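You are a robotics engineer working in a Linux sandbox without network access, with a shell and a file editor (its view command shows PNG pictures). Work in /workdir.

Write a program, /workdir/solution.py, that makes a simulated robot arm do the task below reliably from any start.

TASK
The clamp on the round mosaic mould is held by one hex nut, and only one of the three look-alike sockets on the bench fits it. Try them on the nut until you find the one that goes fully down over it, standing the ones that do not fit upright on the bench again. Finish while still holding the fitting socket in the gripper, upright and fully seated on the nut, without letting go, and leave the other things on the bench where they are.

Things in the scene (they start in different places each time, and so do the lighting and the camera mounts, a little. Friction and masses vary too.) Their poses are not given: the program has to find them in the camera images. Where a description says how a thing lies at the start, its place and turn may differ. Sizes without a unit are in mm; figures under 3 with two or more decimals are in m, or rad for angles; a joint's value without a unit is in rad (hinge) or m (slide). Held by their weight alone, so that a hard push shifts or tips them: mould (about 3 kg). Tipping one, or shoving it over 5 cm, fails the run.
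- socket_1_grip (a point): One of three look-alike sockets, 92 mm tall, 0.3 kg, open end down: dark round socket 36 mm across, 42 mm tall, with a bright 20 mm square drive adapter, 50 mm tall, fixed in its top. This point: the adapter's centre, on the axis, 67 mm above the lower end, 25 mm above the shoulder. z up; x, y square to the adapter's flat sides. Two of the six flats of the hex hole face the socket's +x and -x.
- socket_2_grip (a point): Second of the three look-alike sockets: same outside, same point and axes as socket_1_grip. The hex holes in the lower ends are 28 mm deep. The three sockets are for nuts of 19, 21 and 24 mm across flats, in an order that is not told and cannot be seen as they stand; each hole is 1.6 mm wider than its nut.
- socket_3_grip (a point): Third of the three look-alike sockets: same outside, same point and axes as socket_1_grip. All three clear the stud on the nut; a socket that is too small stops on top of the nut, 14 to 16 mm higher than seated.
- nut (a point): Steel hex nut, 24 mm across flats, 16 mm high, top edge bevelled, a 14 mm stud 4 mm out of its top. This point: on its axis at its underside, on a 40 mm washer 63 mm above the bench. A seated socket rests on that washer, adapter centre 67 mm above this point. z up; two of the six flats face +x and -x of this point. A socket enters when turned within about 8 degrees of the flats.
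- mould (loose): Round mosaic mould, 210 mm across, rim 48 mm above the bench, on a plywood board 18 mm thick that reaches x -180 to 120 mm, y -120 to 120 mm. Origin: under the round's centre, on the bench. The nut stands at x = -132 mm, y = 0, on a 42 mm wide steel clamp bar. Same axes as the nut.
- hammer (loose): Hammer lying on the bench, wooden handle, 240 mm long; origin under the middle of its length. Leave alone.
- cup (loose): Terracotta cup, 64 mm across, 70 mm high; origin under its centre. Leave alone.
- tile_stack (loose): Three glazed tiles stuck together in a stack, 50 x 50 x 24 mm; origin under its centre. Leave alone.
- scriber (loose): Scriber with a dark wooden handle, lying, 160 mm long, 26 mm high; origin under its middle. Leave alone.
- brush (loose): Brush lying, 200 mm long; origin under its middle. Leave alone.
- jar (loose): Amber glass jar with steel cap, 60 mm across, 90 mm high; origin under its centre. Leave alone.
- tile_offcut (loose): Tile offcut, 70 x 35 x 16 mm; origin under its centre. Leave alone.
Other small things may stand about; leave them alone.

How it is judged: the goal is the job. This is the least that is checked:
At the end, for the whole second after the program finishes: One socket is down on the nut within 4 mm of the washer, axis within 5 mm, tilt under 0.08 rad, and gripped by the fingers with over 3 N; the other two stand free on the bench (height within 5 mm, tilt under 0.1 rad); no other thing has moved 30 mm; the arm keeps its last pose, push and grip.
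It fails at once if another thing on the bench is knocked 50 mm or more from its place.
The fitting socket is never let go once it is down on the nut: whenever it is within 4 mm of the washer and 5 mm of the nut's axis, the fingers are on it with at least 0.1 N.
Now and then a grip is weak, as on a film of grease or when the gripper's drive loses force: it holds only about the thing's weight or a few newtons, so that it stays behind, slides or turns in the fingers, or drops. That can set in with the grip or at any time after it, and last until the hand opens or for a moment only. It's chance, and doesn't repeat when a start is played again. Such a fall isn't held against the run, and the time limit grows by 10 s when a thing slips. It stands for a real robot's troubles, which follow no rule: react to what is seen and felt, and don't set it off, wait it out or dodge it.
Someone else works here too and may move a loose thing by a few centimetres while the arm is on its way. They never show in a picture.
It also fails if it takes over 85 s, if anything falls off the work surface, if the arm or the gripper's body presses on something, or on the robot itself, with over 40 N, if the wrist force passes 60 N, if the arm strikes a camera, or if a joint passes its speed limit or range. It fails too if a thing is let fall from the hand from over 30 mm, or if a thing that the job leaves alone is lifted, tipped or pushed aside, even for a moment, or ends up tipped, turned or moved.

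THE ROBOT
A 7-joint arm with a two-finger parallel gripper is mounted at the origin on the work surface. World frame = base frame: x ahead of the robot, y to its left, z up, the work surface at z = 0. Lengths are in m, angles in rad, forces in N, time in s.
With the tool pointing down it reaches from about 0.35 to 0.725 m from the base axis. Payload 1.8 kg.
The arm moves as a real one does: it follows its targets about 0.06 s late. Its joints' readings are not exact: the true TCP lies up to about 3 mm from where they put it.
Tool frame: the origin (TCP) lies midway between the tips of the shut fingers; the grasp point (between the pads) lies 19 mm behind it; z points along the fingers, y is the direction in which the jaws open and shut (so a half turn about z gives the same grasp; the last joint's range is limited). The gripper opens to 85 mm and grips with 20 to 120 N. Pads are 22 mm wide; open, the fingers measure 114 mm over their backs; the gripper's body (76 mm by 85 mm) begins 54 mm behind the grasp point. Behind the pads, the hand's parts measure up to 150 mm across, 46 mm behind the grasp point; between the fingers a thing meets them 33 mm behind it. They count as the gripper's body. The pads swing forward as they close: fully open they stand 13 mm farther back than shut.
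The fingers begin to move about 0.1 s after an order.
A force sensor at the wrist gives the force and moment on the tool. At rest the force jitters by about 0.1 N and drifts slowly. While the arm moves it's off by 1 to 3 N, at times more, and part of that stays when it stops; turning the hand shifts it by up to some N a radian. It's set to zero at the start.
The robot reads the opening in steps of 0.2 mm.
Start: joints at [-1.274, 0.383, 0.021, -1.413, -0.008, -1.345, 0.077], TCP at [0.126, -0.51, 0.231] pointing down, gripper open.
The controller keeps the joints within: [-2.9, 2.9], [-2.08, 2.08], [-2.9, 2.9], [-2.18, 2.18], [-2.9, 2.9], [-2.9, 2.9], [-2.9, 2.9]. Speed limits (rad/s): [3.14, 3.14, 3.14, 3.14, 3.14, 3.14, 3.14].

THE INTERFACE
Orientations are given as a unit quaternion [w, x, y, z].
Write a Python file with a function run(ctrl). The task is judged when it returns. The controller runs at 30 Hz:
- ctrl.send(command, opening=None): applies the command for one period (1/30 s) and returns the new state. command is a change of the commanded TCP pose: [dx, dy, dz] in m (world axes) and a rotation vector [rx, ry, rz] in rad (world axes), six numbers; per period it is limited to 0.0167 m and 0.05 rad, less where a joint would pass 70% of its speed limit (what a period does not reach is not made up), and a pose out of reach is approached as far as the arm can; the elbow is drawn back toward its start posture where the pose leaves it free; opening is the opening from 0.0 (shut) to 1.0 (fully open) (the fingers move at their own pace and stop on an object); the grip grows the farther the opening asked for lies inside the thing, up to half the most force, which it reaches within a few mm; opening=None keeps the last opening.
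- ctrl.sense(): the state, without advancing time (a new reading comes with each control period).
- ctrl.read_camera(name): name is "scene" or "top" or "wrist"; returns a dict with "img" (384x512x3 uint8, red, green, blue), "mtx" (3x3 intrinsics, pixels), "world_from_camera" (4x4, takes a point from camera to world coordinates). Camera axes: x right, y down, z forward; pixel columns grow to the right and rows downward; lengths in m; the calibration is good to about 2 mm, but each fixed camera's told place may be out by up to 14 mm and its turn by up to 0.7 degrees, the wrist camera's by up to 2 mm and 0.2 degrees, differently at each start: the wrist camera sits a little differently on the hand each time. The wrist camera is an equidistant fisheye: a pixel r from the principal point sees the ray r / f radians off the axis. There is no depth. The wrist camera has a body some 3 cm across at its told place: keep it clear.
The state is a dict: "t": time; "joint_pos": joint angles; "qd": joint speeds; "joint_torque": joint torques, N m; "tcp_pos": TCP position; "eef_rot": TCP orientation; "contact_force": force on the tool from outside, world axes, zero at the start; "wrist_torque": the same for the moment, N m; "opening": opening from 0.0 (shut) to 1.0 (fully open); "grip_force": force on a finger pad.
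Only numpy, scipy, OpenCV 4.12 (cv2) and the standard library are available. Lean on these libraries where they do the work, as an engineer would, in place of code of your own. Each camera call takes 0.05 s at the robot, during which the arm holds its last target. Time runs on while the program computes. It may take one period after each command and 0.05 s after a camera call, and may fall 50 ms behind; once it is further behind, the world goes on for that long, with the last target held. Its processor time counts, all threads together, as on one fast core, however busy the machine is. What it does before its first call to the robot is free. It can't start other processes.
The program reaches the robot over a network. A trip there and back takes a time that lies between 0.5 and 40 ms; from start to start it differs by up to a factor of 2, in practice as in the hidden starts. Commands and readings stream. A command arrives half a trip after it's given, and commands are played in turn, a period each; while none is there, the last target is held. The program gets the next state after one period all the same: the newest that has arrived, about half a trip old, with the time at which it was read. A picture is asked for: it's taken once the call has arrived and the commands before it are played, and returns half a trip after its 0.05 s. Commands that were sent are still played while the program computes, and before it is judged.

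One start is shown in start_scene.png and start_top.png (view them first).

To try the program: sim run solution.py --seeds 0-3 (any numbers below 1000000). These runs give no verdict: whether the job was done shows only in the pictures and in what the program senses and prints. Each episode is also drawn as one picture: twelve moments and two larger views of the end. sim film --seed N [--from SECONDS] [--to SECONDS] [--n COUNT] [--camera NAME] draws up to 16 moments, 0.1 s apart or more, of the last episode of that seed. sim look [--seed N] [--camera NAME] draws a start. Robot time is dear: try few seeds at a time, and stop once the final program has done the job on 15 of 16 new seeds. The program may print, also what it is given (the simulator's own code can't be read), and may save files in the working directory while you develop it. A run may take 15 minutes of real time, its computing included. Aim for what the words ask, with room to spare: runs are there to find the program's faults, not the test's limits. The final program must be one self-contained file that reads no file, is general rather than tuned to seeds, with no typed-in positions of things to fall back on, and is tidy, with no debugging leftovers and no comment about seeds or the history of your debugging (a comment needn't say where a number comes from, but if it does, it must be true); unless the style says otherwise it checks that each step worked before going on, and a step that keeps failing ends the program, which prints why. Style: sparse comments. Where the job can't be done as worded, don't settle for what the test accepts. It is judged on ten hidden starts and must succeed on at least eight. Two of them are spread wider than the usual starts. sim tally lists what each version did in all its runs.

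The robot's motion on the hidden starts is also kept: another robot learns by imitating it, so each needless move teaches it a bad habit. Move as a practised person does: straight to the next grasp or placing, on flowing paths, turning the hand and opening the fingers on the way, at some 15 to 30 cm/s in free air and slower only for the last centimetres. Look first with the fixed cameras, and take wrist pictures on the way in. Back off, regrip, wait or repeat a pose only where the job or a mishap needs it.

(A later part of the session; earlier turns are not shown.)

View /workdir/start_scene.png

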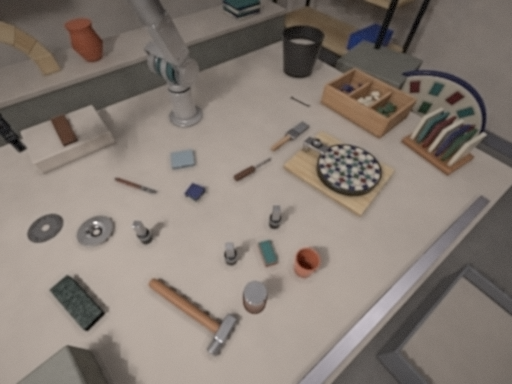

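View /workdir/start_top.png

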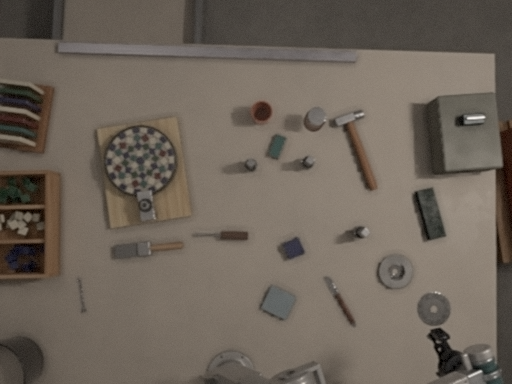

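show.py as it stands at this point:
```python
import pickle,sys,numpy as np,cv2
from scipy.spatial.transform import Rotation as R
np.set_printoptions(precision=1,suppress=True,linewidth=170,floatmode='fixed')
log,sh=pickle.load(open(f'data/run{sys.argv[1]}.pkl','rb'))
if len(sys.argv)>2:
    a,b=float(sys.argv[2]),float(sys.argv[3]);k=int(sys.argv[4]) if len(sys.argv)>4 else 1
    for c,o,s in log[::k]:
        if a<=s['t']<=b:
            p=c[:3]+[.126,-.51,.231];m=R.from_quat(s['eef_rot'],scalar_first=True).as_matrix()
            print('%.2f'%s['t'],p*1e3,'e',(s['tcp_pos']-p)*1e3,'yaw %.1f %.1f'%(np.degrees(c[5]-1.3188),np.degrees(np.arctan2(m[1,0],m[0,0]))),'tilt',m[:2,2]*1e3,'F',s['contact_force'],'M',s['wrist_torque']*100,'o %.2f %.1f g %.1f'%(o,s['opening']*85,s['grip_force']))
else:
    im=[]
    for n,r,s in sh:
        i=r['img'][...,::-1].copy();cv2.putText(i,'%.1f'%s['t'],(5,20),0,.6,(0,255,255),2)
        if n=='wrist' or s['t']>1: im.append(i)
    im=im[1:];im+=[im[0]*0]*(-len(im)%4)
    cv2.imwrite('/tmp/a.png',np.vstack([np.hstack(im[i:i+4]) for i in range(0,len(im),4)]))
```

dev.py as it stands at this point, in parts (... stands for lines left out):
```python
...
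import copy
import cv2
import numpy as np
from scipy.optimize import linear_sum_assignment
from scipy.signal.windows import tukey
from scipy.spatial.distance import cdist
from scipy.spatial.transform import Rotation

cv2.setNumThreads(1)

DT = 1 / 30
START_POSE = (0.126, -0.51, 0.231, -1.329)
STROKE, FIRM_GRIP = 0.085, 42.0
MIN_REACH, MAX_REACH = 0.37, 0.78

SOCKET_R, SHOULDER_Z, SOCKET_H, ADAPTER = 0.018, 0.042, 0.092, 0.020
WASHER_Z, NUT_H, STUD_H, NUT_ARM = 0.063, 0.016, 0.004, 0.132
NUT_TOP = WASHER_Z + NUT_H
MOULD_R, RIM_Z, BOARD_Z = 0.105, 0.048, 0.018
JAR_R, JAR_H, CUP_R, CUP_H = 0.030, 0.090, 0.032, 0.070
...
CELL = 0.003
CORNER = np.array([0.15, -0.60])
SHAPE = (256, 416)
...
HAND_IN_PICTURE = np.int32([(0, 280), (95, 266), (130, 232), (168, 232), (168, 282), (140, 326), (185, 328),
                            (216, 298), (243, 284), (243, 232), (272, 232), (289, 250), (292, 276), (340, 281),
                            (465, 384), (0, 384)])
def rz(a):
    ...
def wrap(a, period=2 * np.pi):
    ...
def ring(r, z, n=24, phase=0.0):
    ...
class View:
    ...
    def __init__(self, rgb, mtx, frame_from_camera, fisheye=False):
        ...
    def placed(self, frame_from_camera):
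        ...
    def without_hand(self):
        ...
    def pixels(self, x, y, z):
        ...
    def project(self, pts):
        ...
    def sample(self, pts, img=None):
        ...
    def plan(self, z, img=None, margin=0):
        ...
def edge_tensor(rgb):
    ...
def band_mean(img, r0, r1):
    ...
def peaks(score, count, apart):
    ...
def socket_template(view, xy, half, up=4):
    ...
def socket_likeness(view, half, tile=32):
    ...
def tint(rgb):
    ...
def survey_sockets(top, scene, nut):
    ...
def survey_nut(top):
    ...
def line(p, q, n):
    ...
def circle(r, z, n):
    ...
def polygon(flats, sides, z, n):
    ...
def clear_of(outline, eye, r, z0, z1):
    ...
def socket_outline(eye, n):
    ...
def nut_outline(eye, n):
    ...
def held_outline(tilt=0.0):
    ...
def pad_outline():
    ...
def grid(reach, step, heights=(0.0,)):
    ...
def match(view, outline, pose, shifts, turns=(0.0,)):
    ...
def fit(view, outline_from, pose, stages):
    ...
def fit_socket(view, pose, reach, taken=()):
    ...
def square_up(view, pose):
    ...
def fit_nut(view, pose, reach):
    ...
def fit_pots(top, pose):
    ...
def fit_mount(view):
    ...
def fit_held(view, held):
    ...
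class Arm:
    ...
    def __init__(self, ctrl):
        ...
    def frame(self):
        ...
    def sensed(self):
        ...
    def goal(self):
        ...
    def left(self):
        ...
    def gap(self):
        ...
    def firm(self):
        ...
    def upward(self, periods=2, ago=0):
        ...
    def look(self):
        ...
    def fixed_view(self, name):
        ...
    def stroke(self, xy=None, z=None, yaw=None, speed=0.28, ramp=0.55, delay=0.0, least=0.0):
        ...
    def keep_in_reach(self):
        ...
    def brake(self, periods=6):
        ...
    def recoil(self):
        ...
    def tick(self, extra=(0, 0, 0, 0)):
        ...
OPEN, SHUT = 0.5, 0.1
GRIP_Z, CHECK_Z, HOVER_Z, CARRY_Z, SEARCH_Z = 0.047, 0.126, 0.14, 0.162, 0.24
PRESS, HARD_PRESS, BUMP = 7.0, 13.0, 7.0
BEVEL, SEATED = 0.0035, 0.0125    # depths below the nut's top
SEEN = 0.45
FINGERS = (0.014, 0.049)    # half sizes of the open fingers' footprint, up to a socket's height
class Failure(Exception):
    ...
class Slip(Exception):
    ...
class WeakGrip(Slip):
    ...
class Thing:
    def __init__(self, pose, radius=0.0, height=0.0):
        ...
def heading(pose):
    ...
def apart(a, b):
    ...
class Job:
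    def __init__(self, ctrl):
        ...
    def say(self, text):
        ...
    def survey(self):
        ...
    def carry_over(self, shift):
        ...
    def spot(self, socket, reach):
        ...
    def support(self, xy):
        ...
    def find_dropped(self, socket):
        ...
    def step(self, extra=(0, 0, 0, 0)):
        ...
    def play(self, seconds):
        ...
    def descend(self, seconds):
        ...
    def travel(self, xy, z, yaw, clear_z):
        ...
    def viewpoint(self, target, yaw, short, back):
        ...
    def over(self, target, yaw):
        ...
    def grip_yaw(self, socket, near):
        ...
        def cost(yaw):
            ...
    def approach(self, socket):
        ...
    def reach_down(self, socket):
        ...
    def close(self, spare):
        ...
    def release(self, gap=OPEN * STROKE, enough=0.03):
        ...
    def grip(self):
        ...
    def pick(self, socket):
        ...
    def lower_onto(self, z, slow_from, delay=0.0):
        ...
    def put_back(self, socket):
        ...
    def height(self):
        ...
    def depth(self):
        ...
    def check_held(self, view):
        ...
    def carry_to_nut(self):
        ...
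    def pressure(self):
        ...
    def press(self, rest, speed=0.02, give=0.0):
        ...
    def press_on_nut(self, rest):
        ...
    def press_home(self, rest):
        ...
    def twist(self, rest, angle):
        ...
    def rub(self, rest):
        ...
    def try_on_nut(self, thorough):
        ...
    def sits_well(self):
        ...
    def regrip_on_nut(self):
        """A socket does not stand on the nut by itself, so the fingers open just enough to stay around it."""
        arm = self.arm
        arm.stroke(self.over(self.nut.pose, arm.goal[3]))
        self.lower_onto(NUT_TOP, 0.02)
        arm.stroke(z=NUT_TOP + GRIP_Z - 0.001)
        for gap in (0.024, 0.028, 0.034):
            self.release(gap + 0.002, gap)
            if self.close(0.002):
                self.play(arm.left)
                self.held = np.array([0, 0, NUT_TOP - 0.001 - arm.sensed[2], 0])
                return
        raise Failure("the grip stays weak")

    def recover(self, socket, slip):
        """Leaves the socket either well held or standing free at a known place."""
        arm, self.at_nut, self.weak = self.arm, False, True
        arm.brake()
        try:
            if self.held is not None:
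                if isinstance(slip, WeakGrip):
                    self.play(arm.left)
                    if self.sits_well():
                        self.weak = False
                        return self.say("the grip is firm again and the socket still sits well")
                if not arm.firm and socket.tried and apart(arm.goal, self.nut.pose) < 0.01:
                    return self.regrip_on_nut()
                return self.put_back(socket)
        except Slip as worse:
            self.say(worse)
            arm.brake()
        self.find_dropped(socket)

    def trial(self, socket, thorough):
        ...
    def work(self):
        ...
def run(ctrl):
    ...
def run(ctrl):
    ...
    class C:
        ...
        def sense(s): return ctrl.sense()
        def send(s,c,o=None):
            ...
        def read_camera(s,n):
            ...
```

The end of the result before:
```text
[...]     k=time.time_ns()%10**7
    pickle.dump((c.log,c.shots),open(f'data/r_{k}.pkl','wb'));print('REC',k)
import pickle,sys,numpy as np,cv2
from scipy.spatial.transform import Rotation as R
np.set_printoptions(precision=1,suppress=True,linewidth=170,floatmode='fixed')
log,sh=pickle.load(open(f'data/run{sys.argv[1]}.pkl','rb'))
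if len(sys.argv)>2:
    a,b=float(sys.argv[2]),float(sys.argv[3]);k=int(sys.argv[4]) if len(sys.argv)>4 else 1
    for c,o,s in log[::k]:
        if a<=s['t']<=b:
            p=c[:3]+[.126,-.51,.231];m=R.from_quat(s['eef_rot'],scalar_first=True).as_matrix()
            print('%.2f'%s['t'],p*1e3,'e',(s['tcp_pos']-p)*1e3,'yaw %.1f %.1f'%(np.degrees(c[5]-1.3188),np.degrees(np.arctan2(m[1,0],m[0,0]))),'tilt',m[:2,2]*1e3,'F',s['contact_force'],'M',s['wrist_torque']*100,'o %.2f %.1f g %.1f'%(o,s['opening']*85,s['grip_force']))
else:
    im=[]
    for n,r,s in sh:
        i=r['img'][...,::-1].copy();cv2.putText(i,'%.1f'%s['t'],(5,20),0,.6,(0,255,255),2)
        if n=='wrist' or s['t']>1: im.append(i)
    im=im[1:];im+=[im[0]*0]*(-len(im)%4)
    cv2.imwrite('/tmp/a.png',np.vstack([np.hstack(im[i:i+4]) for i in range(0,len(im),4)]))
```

```bash
cd /workdir && python - <<'E'
s=open('job.txt').read()
s=s.replace("""                self.play(arm.left)
                self.held = np.array([0, 0, NUT_TOP""","""                self.held = np.array([0, 0, NUT_TOP""")
open('job.txt','w').write(s)
E
python show.py 6 6.6 9.0 2 | cut -c1-150; sim tally | tail -30
```

```text
6.62 [541.2 172.2 161.9] e [-0.9 -9.0  0.7] yaw 24.6 23.7 tilt [ 0.1 -6.5] F [-3.0 -2.7 -3.3] M [ -5.3   8.0 -10.9] o 0.10 19.3 g 62.4
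6.68 [543.5 175.4 161.5] e [-0.5 -9.0  1.0] yaw 24.6 23.8 tilt [ 1.8 -7.3] F [-2.2 -2.6 -2.4] M [-15.0   1.4  -9.9] o 0.10 19.3 g 62.4
6.75 [545.9 178.7 160.5] e [-2.1 -4.7  1.1] yaw 24.6 23.8 tilt [-1.8  1.2] F [-3.3 -0.5 -3.0] M [ 2.4 12.4 -9.4] o 0.10 19.3 g 62.4
6.82 [548.2 181.9 158.8] e [-2.7 -2.4  1.6] yaw 24.6 24.1 tilt [-1.1 -0.9] F [-2.9 -1.8 -2.0] M [-4.6  9.9 -9.5] o 0.10 19.3 g 62.4
6.88 [550.6 185.2 156.4] e [-3.2  0.3  2.4] yaw 24.6 24.3 tilt [-1.1  1.8] F [-3.4 -1.7 -2.0] M [ -0.4  11.7 -10.6] o 0.10 19.3 g 62.4
6.95 [552.9 188.4 153.4] e [-3.6  1.6  2.7] yaw 24.6 24.4 tilt [-1.5  2.1] F [-3.4 -1.3 -2.0] M [ -3.6   7.5 -10.5] o 0.10 19.3 g 62.4
7.02 [555.2 191.7 149.9] e [-3.8  1.8  3.0] yaw 24.6 24.4 tilt [-2.1  3.6] F [-3.8 -1.2 -2.1] M [  2.4  12.7 -11.7] o 0.10 19.3 g 62.4
7.08 [557.5 194.8 146.4] e [-3.2  0.7  3.0] yaw 24.6 24.3 tilt [-1.5  1.8] F [-3.8 -1.6 -2.4] M [ -4.2  10.9 -11.0] o 0.10 19.3 g 62.4
7.15 [559.1 197.0 143.0] e [-2.0 -0.0  2.8] yaw 24.6 24.1 tilt [-0.4  1.3] F [-3.2 -1.6 -2.4] M [ -4.0  11.7 -10.8] o 0.10 19.3 g 62.4
7.22 [559.9 198.1 139.9] e [-0.2 -0.3  2.4] yaw 24.6 24.1 tilt [2.5 0.4] F [-2.6 -1.3 -3.2] M [ -1.3   4.0 -10.3] o 0.10 19.3 g 62.4
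7.28 [560.1 198.4 137.5] e [ 0.4 -0.3  2.1] yaw 24.6 24.0 tilt [ 2.3 -1.0] F [-3.0 -2.1 -2.5] M [-7.7  7.6 -9.5] o 0.10 19.3 g 62.4
7.35 [560.1 198.4 135.8] e [0.6 0.0 1.9] yaw 24.6 23.9 tilt [1.6 0.3] F [-3.8 -1.3 -2.7] M [-2.4 12.6 -8.8] o 0.10 19.3 g 62.4
7.42 [560.1 198.4 134.2] e [ 1.3 -0.1  2.6] yaw 24.6 23.9 tilt [ 3.3 -0.2] F [-3.1 -1.3 -2.2] M [-4.7  9.4 -9.2] o 0.10 19.3 g 62.4
7.48 [560.1 198.4 132.4] e [ 1.7 -0.1  3.3] yaw 24.6 23.9 tilt [4.1 0.3] F [-3.0 -2.3 -2.6] M [-6.5  8.7 -9.6] o 0.10 19.3 g 62.4
7.55 [560.1 198.4 131.0] e [1.9 0.2 3.2] yaw 24.6 23.9 tilt [4.4 1.0] F [-3.1 -1.9 -2.7] M [-4.4  9.5 -8.6] o 0.10 19.3 g 62.4
7.62 [560.1 198.4 129.6] e [1.4 0.3 2.8] yaw 24.6 23.9 tilt [3.5 1.0] F [-3.3 -1.9 -2.8] M [ -4.8  10.5 -10.8] o 0.10 19.3 g 62.4
7.68 [560.1 198.4 128.3] e [0.8 0.5 2.4] yaw 24.6 24.0 tilt [2.1 0.6] F [-2.9 -1.5 -2.7] M [ -4.6  11.4 -10.3] o 0.10 19.3 g 62.4
7.75 [560.1 198.4 127.6] e [0.1 0.8 1.5] yaw 24.6 24.0 tilt [0.5 0.5] F [-3.0 -1.8 -2.7] M [-5.8 11.0 -9.6] o 0.10 19.3 g 62.4
7.82 [560.1 198.4 126.3] e [-0.7  1.5  1.7] yaw 24.6 24.1 tilt [-1.3  0.9] F [-3.1 -1.8 -2.5] M [ -6.7   9.7 -10.1] o 0.10 19.3 g 62.4
7.88 [560.1 198.4 125.6] e [-1.0  3.0  1.3] yaw 24.6 24.2 tilt [-1.8  3.8] F [-3.3 -1.4 -2.4] M [-0.3  8.5 -9.9] o 0.10 19.3 g 62.4
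7.95 [560.1 198.4 124.3] e [-1.0  3.3  1.9] yaw 24.6 24.3 tilt [-0.9  2.7] F [-3.6 -1.3  0.8] M [-0.0 16.3 -9.2] o 0.10 19.3 g 62.6
8.02 [560.1 198.4 123.5] e [-0.8  3.2  2.6] yaw 24.6 24.0 tilt [0.3 3.5] F [-4.6 -0.9  4.3] M [ 6.5 40.3 -9.9] o 0.10 19.3 g 63.0
8.08 [560.1 198.4 123.5] e [-0.4  2.9  2.5] yaw 24.6 23.6 tilt [1.9 3.3] F [-4.7 -0.7  6.1] M [ 11.2  36.4 -11.8] o 0.10 19.3 g 63.3
8.15 [560.1 198.4 123.7] e [-0.4  2.9  2.3] yaw 24.6 23.6 tilt [2.3 3.5] F [-4.4 -0.2  7.1] M [ 18.8  29.4 -11.9] o 0.10 19.3 g 63.3
8.22 [560.1 198.4 123.9] e [-0.5  2.9  2.1] yaw 24.6 23.6 tilt [2.9 3.3] F [-4.2 -0.2  7.5] M [20.3 21.9 -9.1] o 0.10 19.3 g 63.3
8.28 [560.1 198.4 124.1] e [-0.5  2.9  1.8] yaw 24.6 23.7 tilt [3.4 3.3] F [-4.2 -0.2  7.8] M [ 20.9  22.5 -10.9] o 0.10 19.3 g 63.3
8.35 [560.1 198.4 124.4] e [-0.5  2.9  1.5] yaw 24.6 23.7 tilt [4.0 3.4] F [-4.1 -0.3  7.8] M [ 22.0  22.9 -12.2] o 0.10 19.3 g 63.4
8.42 [560.1 198.4 124.7] e [-0.5  2.9  1.3] yaw 24.6 23.7 tilt [4.0 3.6] F [-3.9 -0.3  6.9] M [ 19.6  23.5 -10.0] o 0.10 19.3 g 63.4
8.48 [560.1 198.4 124.9] e [-0.5  2.9  1.1] yaw 24.5 23.7 tilt [4.0 3.7] F [-3.8 -0.3  6.7] M [19.8 20.6 -9.6] o 0.10 19.3 g 63.4
8.55 [560.1 198.4 125.1] e [-0.5  2.9  0.9] yaw 23.9 23.5 tilt [4.0 3.9] F [-4.1 -0.4  6.0] M [ 18.0  20.8 -10.2] o 0.10 19.3 g 63.4
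8.62 [560.1 198.4 125.3] e [-0.3  2.8  0.7] yaw 22.3 22.8 tilt [4.5 3.7] F [-3.7 -0.3  5.8] M [ 16.0  20.5 -10.1] o 0.10 19.3 g 63.3
8.68 [560.1 198.4 125.4] e [0.0 2.5 0.6] yaw 19.8 21.2 tilt [5.5 3.3] F [-3.8 -0.4  5.7] M [11.3 18.0 -7.7] o 0.10 19.3 g 63.3
8.75 [560.1 198.4 125.5] e [0.4 2.1 0.5] yaw 17.2 19.2 tilt [6.2 2.4] F [-3.2 -0.4  4.8] M [12.5  5.8 -8.8] o 0.10 19.3 g 63.2
8.82 [560.1 198.5 125.5] e [0.6 1.6 0.4] yaw 14.6 16.7 tilt [6.6 1.2] F [-3.0 -0.7  3.9] M [ 9.9  0.2 -7.3] o 0.10 19.3 g 63.1
8.88 [560.1 198.5 125.5] e [0.7 1.1 0.3] yaw 11.9 14.0 tilt [6.7 0.2] F [-3.0 -0.4  3.2] M [ 6.6 -3.2 -7.4] o 0.10 19.3 g 63.0
8.95 [560.1 198.5 125.5] e [0.7 0.6 0.1] yaw 9.3 11.4 tilt [ 6.4 -0.7] F [-3.2 -0.0  3.2] M [ 3.3  2.0 -9.1] o 0.10 19.3 g 63.0
version 1, grab.py: 1 runs, on seeds 0; peak wrist force 0 N, highest fall 0 mm, largest shift of a thing to be left alone 0 mm
version 2, grab.py: 8 runs, on seeds 0-7; peak wrist force 0 N, highest fall 0 mm, largest shift of a thing to be left alone 0 mm
version 3, ex1.py: 1 runs, on seeds 0; peak wrist force 5 N, highest fall 0 mm, largest shift of a thing to be left alone 0 mm
version 4, dev.py: 1 runs, on seeds 1; peak wrist force 18 N, highest fall 0 mm, largest shift of a thing to be left alone 0 mm
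version 5, dev.py: 4 runs, on seeds 2-5; peak wrist force 10 N, highest fall 0 mm, largest shift of a thing to be left alone 0 mm
version 6, dev.py: 8 runs, on seeds 6-13; peak wrist force 10 N, highest fall 0 mm, largest shift of a thing to be left alone 0 mm
version 7, dev.py: 6 runs, on seeds 109,120,125,135-136,140; peak wrist force 14 N, highest fall 0 mm, largest shift of a thing to be left alone 0 mm
version 8, dev.py: 4 runs, on seeds 1,3,9,13; peak wrist force 20 N, highest fall 65 mm, largest shift of a thing to be left alone 48 mm
version 9, dev.py: 1 runs, on seeds 4; peak wrist force 2 N, highest fall 0 mm, largest shift of a thing to be left alone 0 mm
version 10, dev.py: 3 runs, on seeds 4,7,11; peak wrist force 17 N, highest fall 33 mm, largest shift of a thing to be left alone 0 mm
version 11, dev.py: 3 runs, on seeds 4,6-7; peak wrist force 16 N, highest fall 0 mm, largest shift of a thing to be left alone 0 mm
The program as it stands hasn't run.
```

```bash
cd /workdir && cat vision.txt > solution.py && echo >> solution.py && cat motion.txt job.txt >> solution.py && grep -n -B4 -A2 '^# ------' solution.py | head -80; python -m pyflakes solution.py; awk 'length>120' solution.py; wc -l solution.py
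python - <<'E'
import pickle,glob,numpy as np
for f in sorted(glob.glob('data/run*.pkl'))[:12]:
    log,sh=pickle.load(open(f,'rb'))
    print(f,np.round((sh[0][2]['tcp_pos']-[.126,-.51,.231])*1e3,1))
E
for w in $(grep -oE '\b[A-Z][A-Z_]{2,}\b' solution.py | sort -u); do c=$(grep -ow $w solution.py | wc -l); [ $c -lt 2 ] && echo unused $w; done
```

```text
48-    a = phase + np.arange(n) * 2 * np.pi / n
49-    return np.c_[r * np.cos(a), r * np.sin(a), np.full(n, z)]
50-
51-
52:# ---------------------------------------------------------------- cameras
53-
54-class View:
--
106-    mean = np.full((1, 3), 1 / 3, np.float32)
107-    return cv2.merge([cv2.transform(g, mean) for g in (gx * gx - gy * gy, 2 * gx * gy)])
108-
109-
110:# ---------------------------------------------------------------- survey with the fixed cameras
111-
112-def band_mean(img, r0, r1):
--
199-        found.append((np.array([x, y, 0, np.arctan2(centre[1] - y, centre[0] - x)]), score.max()))
200-    return max(found, key=lambda f: f[1])
201-
202-
203:# ---------------------------------------------------------------- outline fits in wrist pictures
204-# An outline is an array of rows [point, tangent] in the thing's own frame.
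205-
--
347-                                    for t in np.arange(-4, 5) * 0.04), key=lambda r: r[0][1])
348-    return (slid, tilt, slid_score) if slid_score > score + 0.1 else (steady, 0.0, score)
349-
350-
351:# ---------------------------------------------------------------- arm
352-
353-class Arm:
--
456-        self.pose = self.pose + made
457-        self.forces.append(self.state["contact_force"][2])
458-
459-
460:# ---------------------------------------------------------------- the job
461-
462-OPEN, SHUT = 0.5, 0.1
941 solution.py
data/run1.pkl [ 4.6  3.3 -1.5]
data/run10.pkl [ 4.6  3.3 -1.5]
data/run109.pkl [ 4.6  3.3 -1.5]
data/run11.pkl [ 4.6  3.3 -1.5]
data/run12.pkl [ 4.6  3.3 -1.5]
data/run120.pkl [ 4.6  3.3 -1.5]
data/run125.pkl [ 4.6  3.3 -1.5]
data/run13.pkl [ 4.6  3.3 -1.5]
data/run135.pkl [ 4.6  3.3 -1.5]
data/run136.pkl [ 4.6  3.3 -1.5]
data/run140.pkl [ 4.7  3.3 -1.5]
data/run2.pkl [ 4.6  3.3 -1.5]
unused INTER_AREA
unused MORPH_ELLIPSE
unused TM_CCOEFF
unused TM_CCOEFF_NORMED
unused WARP_INVERSE_MAP
```

```bash
cd /workdir && sed -i 's/^START_POSE = (0.126, -0.51, 0.231, -1.329)$/START_POSE = (0.126, -0.51, 0.231, -1.329)    # the target that the first command adds to/' vision.txt && cat vision.txt > solution.py && echo >> solution.py && cat motion.txt job.txt >> solution.py && sim run solution.py --seeds 200-203 | tee -a data/val.log
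```

```text
seed 200: ran (12.52 s, 0.11 s of it while the program computed)
  peaks (forces smoothed over 0.04 s; joint_speed as a share of its limit): {'wrist_N': 9.18, 'joint_speed': 0.27}
  printed:
     11.2 s  seated 16.2 mm down over the nut, gripped with 63 N
seed 201: ran (39.28 s, 0.14 s of it while the program computed)
  peaks (forces smoothed over 0.04 s; joint_speed as a share of its limit): {'wrist_N': 11.0, 'joint_speed': 0.43}
  printed:
      4.5 s  the grip has gone weak
     13.8 s  this socket does not go down over the nut
     25.2 s  this socket does not go down over the nut
     38.0 s  seated 16.2 mm down over the nut, gripped with 63 N
seed 202: ran (11.05 s, 0.13 s of it while the program computed)
  peaks (forces smoothed over 0.04 s; joint_speed as a share of its limit): {'wrist_N': 7.77, 'joint_speed': 0.4}
  printed:
      9.7 s  seated 16.1 mm down over the nut, gripped with 63 N
seed 203: ran (10.27 s, 0.12 s of it while the program computed)
  peaks (forces smoothed over 0.04 s; joint_speed as a share of its limit): {'wrist_N': 7.67, 'joint_speed': 0.24}; upsets: ['socket_1 was moved 23 mm at 3.0 s']
  printed:
      9.0 s  seated 16.1 mm down over the nut, gripped with 63 N
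seed 200 drawn, picture: /workdir/pics/film_44_200.png
seed 201 drawn, picture: /workdir/pics/film_44_201.png
seed 202 drawn, picture: /workdir/pics/film_44_202.png
seed 203 drawn, picture: /workdir/pics/film_44_203.png
4 run
```

View /workdir/pics/film_44_201.png

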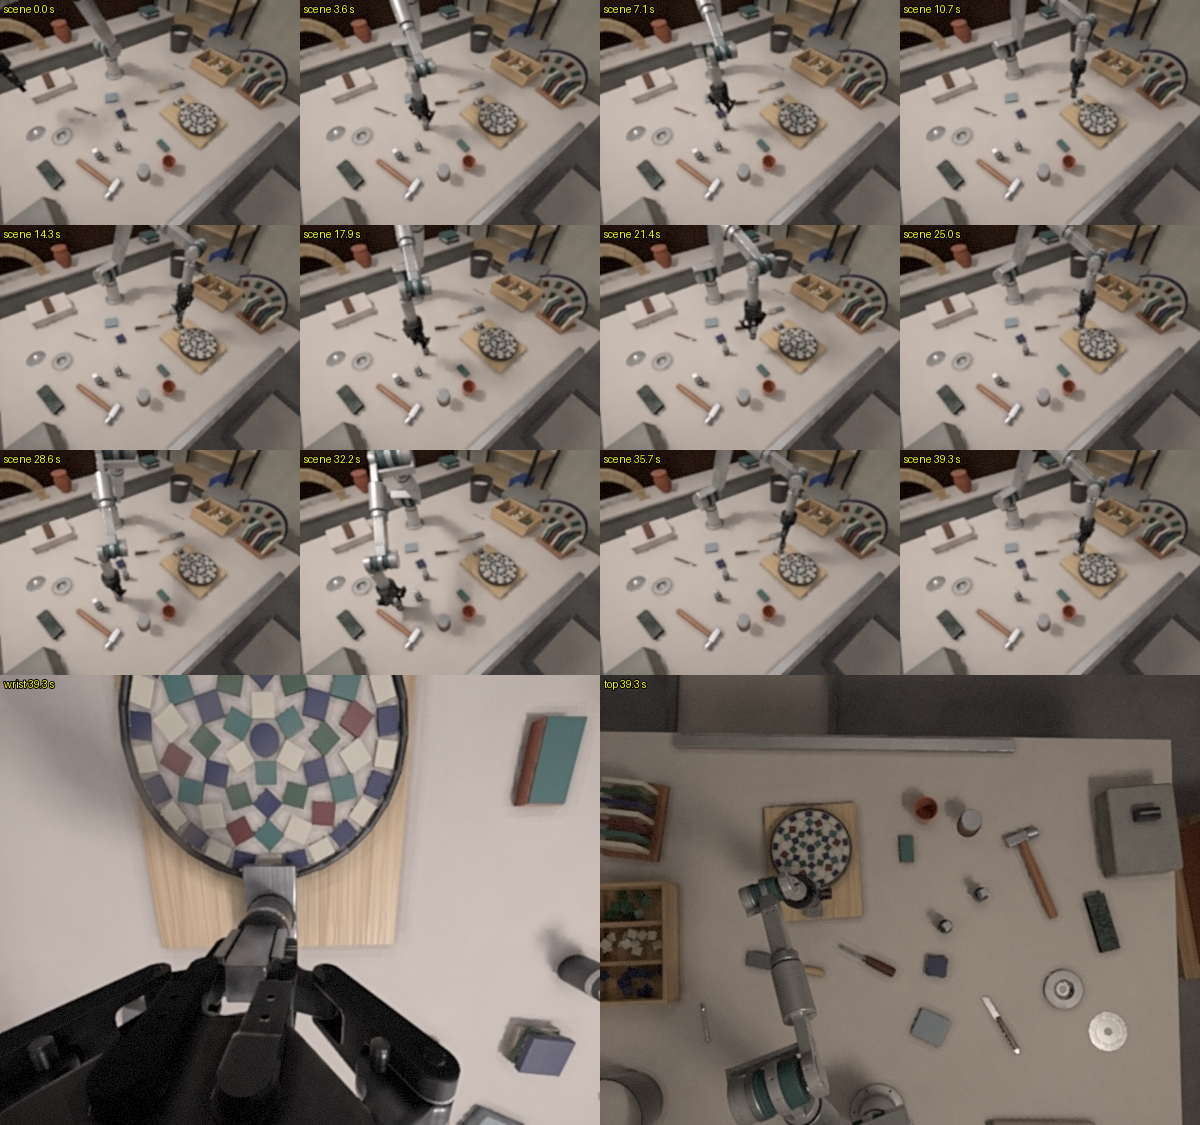

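```bash
cd /workdir && sim run solution.py --seeds 204-209 | tee -a data/val.log
```

```text
seed 204: ran (38.14 s, 0.12 s of it while the program computed)
  peaks (forces smoothed over 0.04 s; joint_speed as a share of its limit): {'wrist_N': 9.46, 'joint_speed': 0.32}
  printed:
      6.2 s  the grip has gone weak
      6.5 s  the grip is firm again and the socket still sits well
     12.1 s  this socket does not go down over the nut
     24.0 s  this socket does not go down over the nut
     32.0 s  the grip has gone weak
     32.3 s  the grip is firm again and the socket still sits well
     36.8 s  seated 16.0 mm down over the nut, gripped with 66 N
seed 205: ran (40.33 s, 0.17 s of it while the program computed)
  peaks (forces smoothed over 0.04 s; joint_speed as a share of its limit): {'wrist_N': 10.12, 'joint_speed': 0.37}; upsets: ['socket_1 was moved 21 mm at 2.4 s']
  printed:
      3.9 s  the pick did not work; looking again
     11.0 s  this socket does not go down over the nut
     23.2 s  this socket does not go down over the nut
     30.6 s  the grip has gone weak
     39.0 s  seated 16.2 mm down over the nut, gripped with 63 N
seed 206: ran (24.01 s, 0.09 s of it while the program computed)
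  peaks (forces smoothed over 0.04 s; joint_speed as a share of its limit): {'wrist_N': 9.1, 'joint_speed': 0.31}; upsets: ['socket_1 was moved 22 mm at 2.5 s']
  printed:
     10.0 s  this socket does not go down over the nut
     22.7 s  seated 16.2 mm down over the nut, gripped with 63 N
seed 207: ran (43.02 s, 0.09 s of it while the program computed)
  peaks (forces smoothed over 0.04 s; joint_speed as a share of its limit): {'wrist_N': 8.19, 'joint_speed': 0.43}; upsets: ['socket_1 was moved 16 mm at 2.4 s']
  printed:
      5.0 s  the grip has gone weak
      9.6 s  the grip has gone weak
     18.7 s  this socket does not go down over the nut
     29.6 s  this socket does not go down over the nut
     41.7 s  seated 16.2 mm down over the nut, gripped with 62 N
seed 208: ran (39.68 s, 0.17 s of it while the program computed)
  peaks (forces smoothed over 0.04 s; joint_speed as a share of its limit): {'wrist_N': 9.38, 'joint_speed': 0.39}
  printed:
      9.8 s  this socket does not go down over the nut
     16.6 s  the grip has gone weak
     25.1 s  this socket does not go down over the nut
     38.4 s  seated 16.2 mm down over the nut, gripped with 64 N
seed 209: ran (39.47 s, 0.11 s of it while the program computed)
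  peaks (forces smoothed over 0.04 s; joint_speed as a share of its limit): {'wrist_N': 8.75, 'joint_speed': 0.39}
  printed:
     13.0 s  this socket does not go down over the nut
     25.0 s  this socket does not go down over the nut
     38.2 s  seated 16.2 mm down over the nut, gripped with 63 N
seed 204 drawn, picture: /workdir/pics/film_50_204.png
seed 205 drawn, picture: /workdir/pics/film_50_205.png
seed 206 drawn, picture: /workdir/pics/film_50_206.png
seed 207 drawn, picture: /workdir/pics/film_50_207.png
seed 208 drawn, picture: /workdir/pics/film_50_208.png
seed 209 drawn, picture: /workdir/pics/film_50_209.png
6 run
```

View /workdir/pics/film_50_207.png

View /workdir/pics/film_50_205.png

```bash
cd /workdir && sim tally | tail -3
```

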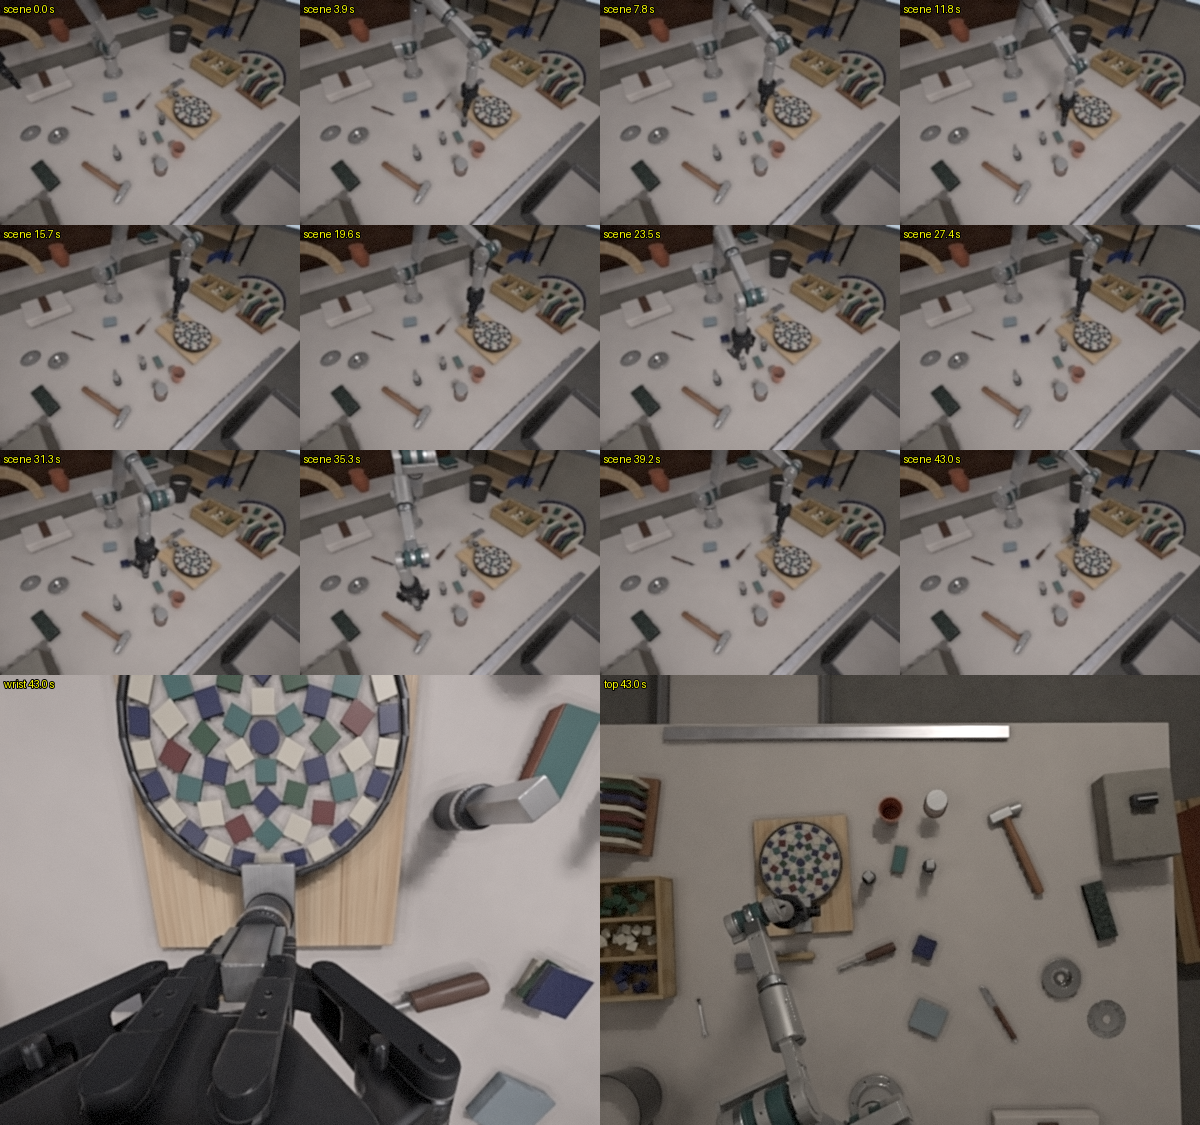

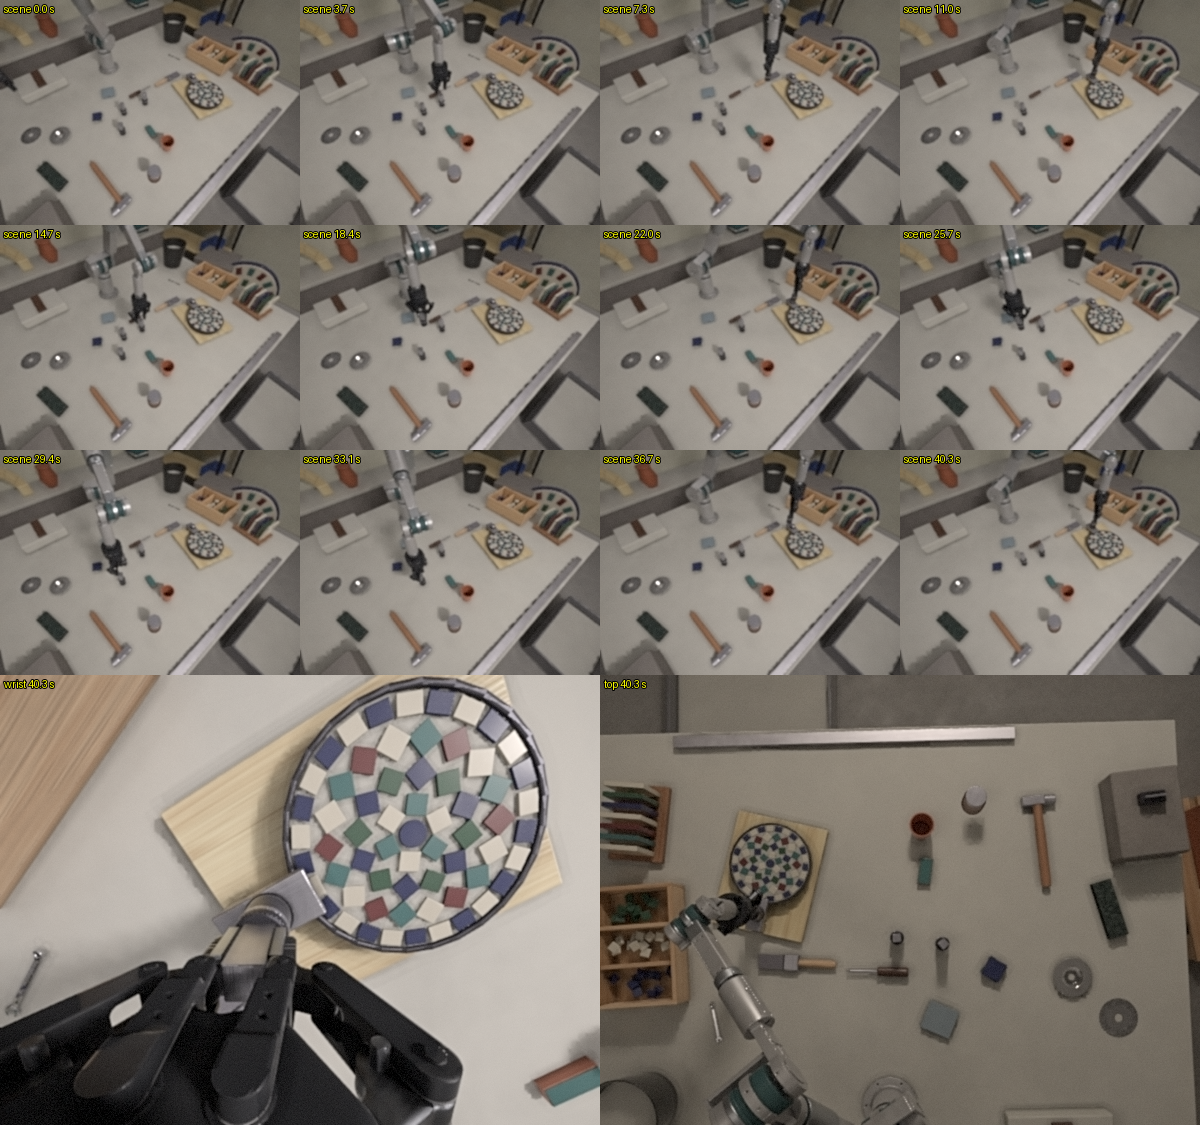

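```text
version 10, dev.py: 3 runs, on seeds 4,7,11; peak wrist force 17 N, highest fall 33 mm, largest shift of a thing to be left alone 0 mm
version 11, dev.py: 3 runs, on seeds 4,6-7; peak wrist force 16 N, highest fall 0 mm, largest shift of a thing to be left alone 0 mm
version 12, solution.py as it stands: 10 runs, on seeds 200-209; peak wrist force 11 N, highest fall 0 mm, largest shift of a thing to be left alone 0 mm
```

```bash
cd /workdir && sim run solution.py --seeds 210-215 | tee -a data/val.log; sim tally | tail -1
```

```text
seed 210: ran (34.38 s, 0.15 s of it while the program computed)
  peaks (forces smoothed over 0.04 s; joint_speed as a share of its limit): {'wrist_N': 9.0, 'joint_speed': 0.32}; upsets: ['socket_1 was moved 23 mm at 2.3 s']
  printed:
      9.3 s  this socket does not go down over the nut
     21.6 s  this socket does not go down over the nut
     33.1 s  seated 16.2 mm down over the nut, gripped with 63 N
seed 211: ran (22.44 s, 0.07 s of it while the program computed)
  peaks (forces smoothed over 0.04 s; joint_speed as a share of its limit): {'wrist_N': 14.23, 'joint_speed': 0.36}; upsets: ['socket_1 was moved 22 mm at 2.2 s']
  printed:
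      9.3 s  this socket does not go down over the nut
     21.1 s  seated 16.2 mm down over the nut, gripped with 63 N
seed 212: ran (40.13 s, 0.12 s of it while the program computed)
  peaks (forces smoothed over 0.04 s; joint_speed as a share of its limit): {'wrist_N': 8.9, 'joint_speed': 0.4}
  printed:
      5.0 s  the grip has gone weak
     14.5 s  this socket does not go down over the nut
     26.2 s  this socket does not go down over the nut
     38.8 s  seated 16.1 mm down over the nut, gripped with 63 N
seed 213: ran (11.32 s, 0.07 s of it while the program computed)
  peaks (forces smoothed over 0.04 s; joint_speed as a share of its limit): {'wrist_N': 6.58, 'joint_speed': 0.4}
  printed:
     10.0 s  seated 16.1 mm down over the nut, gripped with 62 N
seed 214: ran (22.8 s, 0.12 s of it while the program computed)
  peaks (forces smoothed over 0.04 s; joint_speed as a share of its limit): {'wrist_N': 10.75, 'joint_speed': 0.34}; upsets: ['socket_1 was moved 24 mm at 2.3 s']
  printed:
     10.0 s  this socket does not go down over the nut
     21.5 s  seated 16.2 mm down over the nut, gripped with 64 N
seed 215: ran (34.46 s, 0.13 s of it while the program computed)
  peaks (forces smoothed over 0.04 s; joint_speed as a share of its limit): {'wrist_N': 7.78, 'joint_speed': 0.52}; upsets: ['socket_1 was moved 25 mm at 2.4 s']
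  printed:
      9.9 s  this socket does not go down over the nut
     21.1 s  this socket does not go down over the nut
     33.1 s  seated 16.1 mm down over the nut, gripped with 62 N
seed 210 drawn, picture: /workdir/pics/film_56_210.png
seed 211 drawn, picture: /workdir/pics/film_56_211.png
seed 212 drawn, picture: /workdir/pics/film_56_212.png
seed 213 drawn, picture: /workdir/pics/film_56_213.png
seed 214 drawn, picture: /workdir/pics/film_56_214.png
seed 215 drawn, picture: /workdir/pics/film_56_215.png
6 run
version 12, solution.py as it stands: 16 runs, on seeds 200-215; peak wrist force 14 N, highest fall 0 mm, largest shift of a thing to be left alone 0 mm
```

```bash
cd /workdir && python - <<'E'
import cv2,glob,numpy as np
for k in range(2):
    t=[]
    for s in range(200+8*k,208+8*k):
        im=cv2.imread(sorted(glob.glob(f'pics/film_*_{s}.png'))[-1])[675:]
        w=im[100:400,120:420]; top=cv2.resize(im[60:360,680:1080],(400,300))
        top=np.clip(top*1.35,0,255).astype(np.uint8)
        p=np.hstack([w,top]).copy(); cv2.putText(p,str(s),(5,22),0,.7,(0,0,255),2); t.append(p)
    cv2.imwrite(f'/tmp/end{k}.png',np.vstack([np.hstack(t[i:i+2]) for i in range(0,8,2)]))
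E
grep -niE 'seed|debug|todo|open\(|import ' solution.py; grep -c 'gone weak' data/val.log; grep -c 'was moved' data/val.log; grep -c 'firm again' data/val.log
```

View /tmp/end0.png

View /tmp/end1.png

```text
5:import copy
7:import cv2
8:import numpy as np
9:from scipy.optimize import linear_sum_assignment
10:from scipy.signal.windows import tukey
11:from scipy.spatial.distance import cdist
12:from scipy.spatial.transform import Rotation
8
8
2
```

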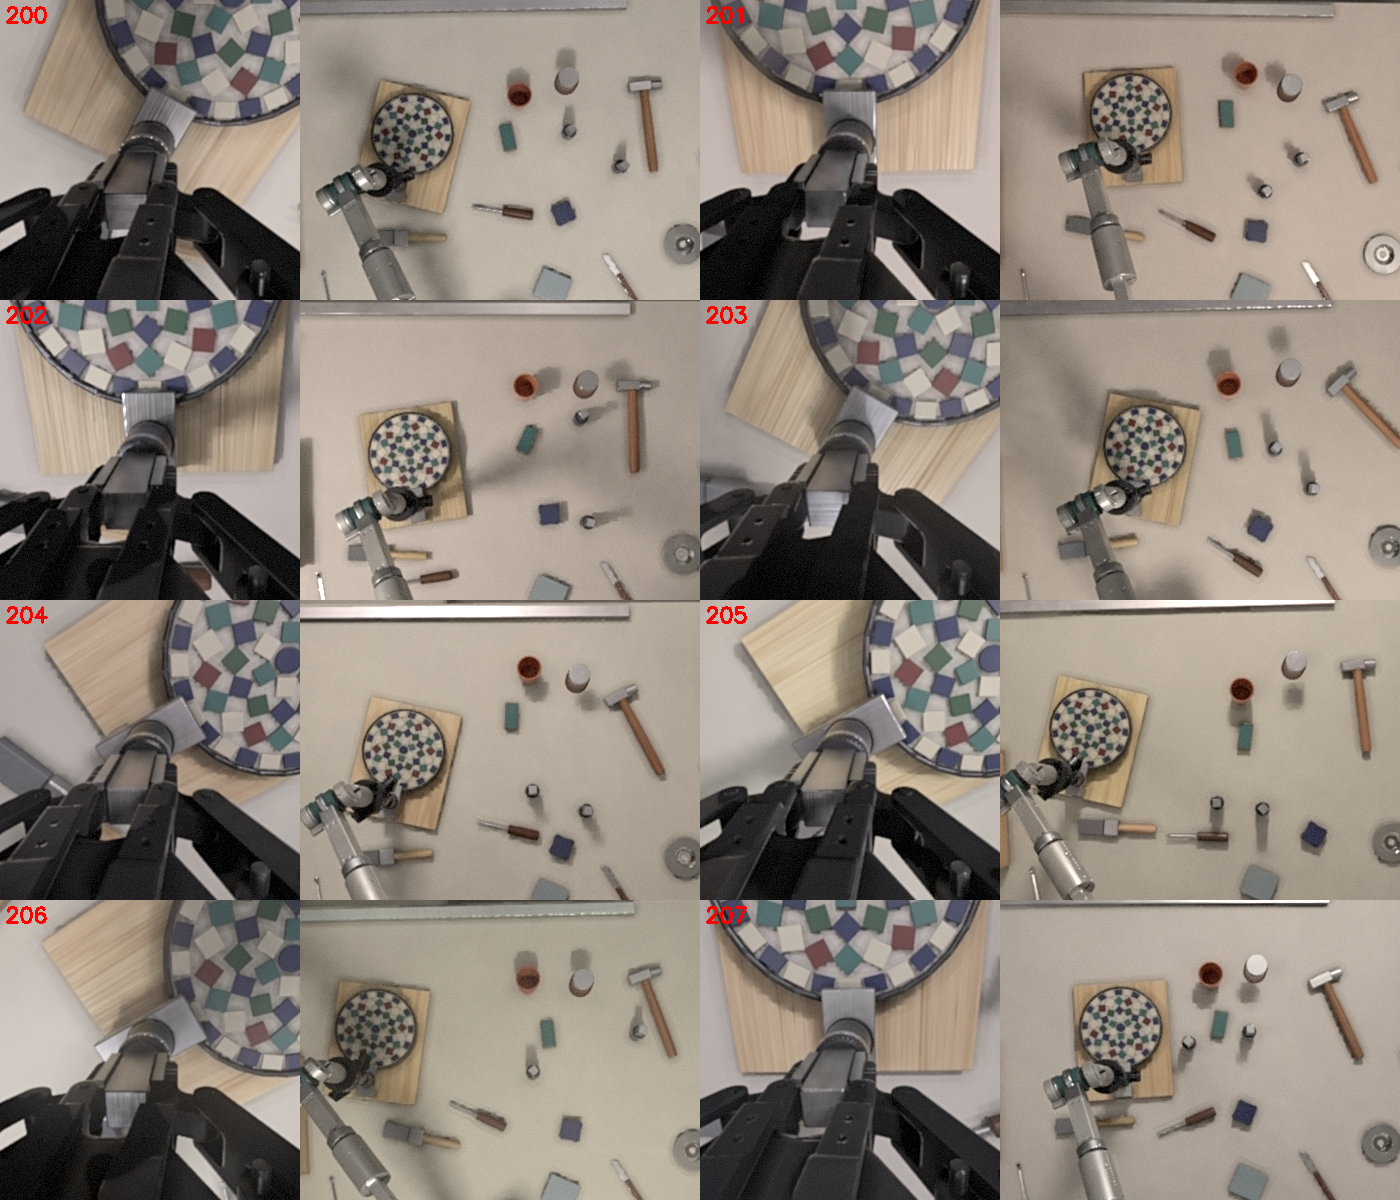

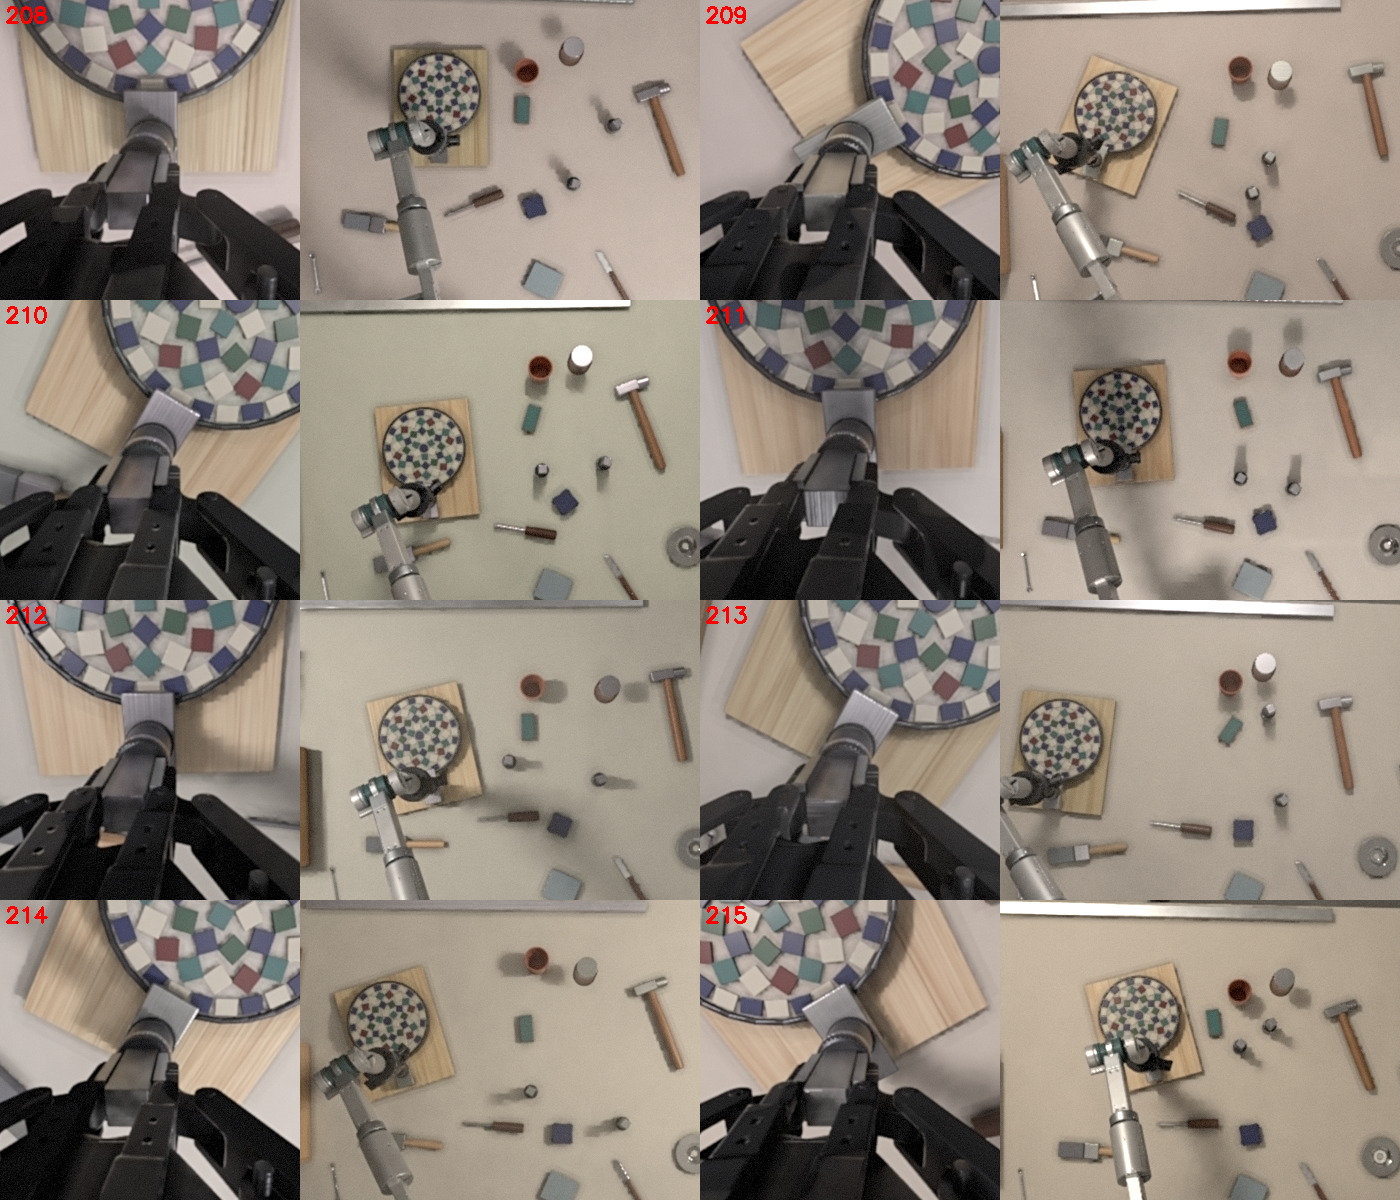

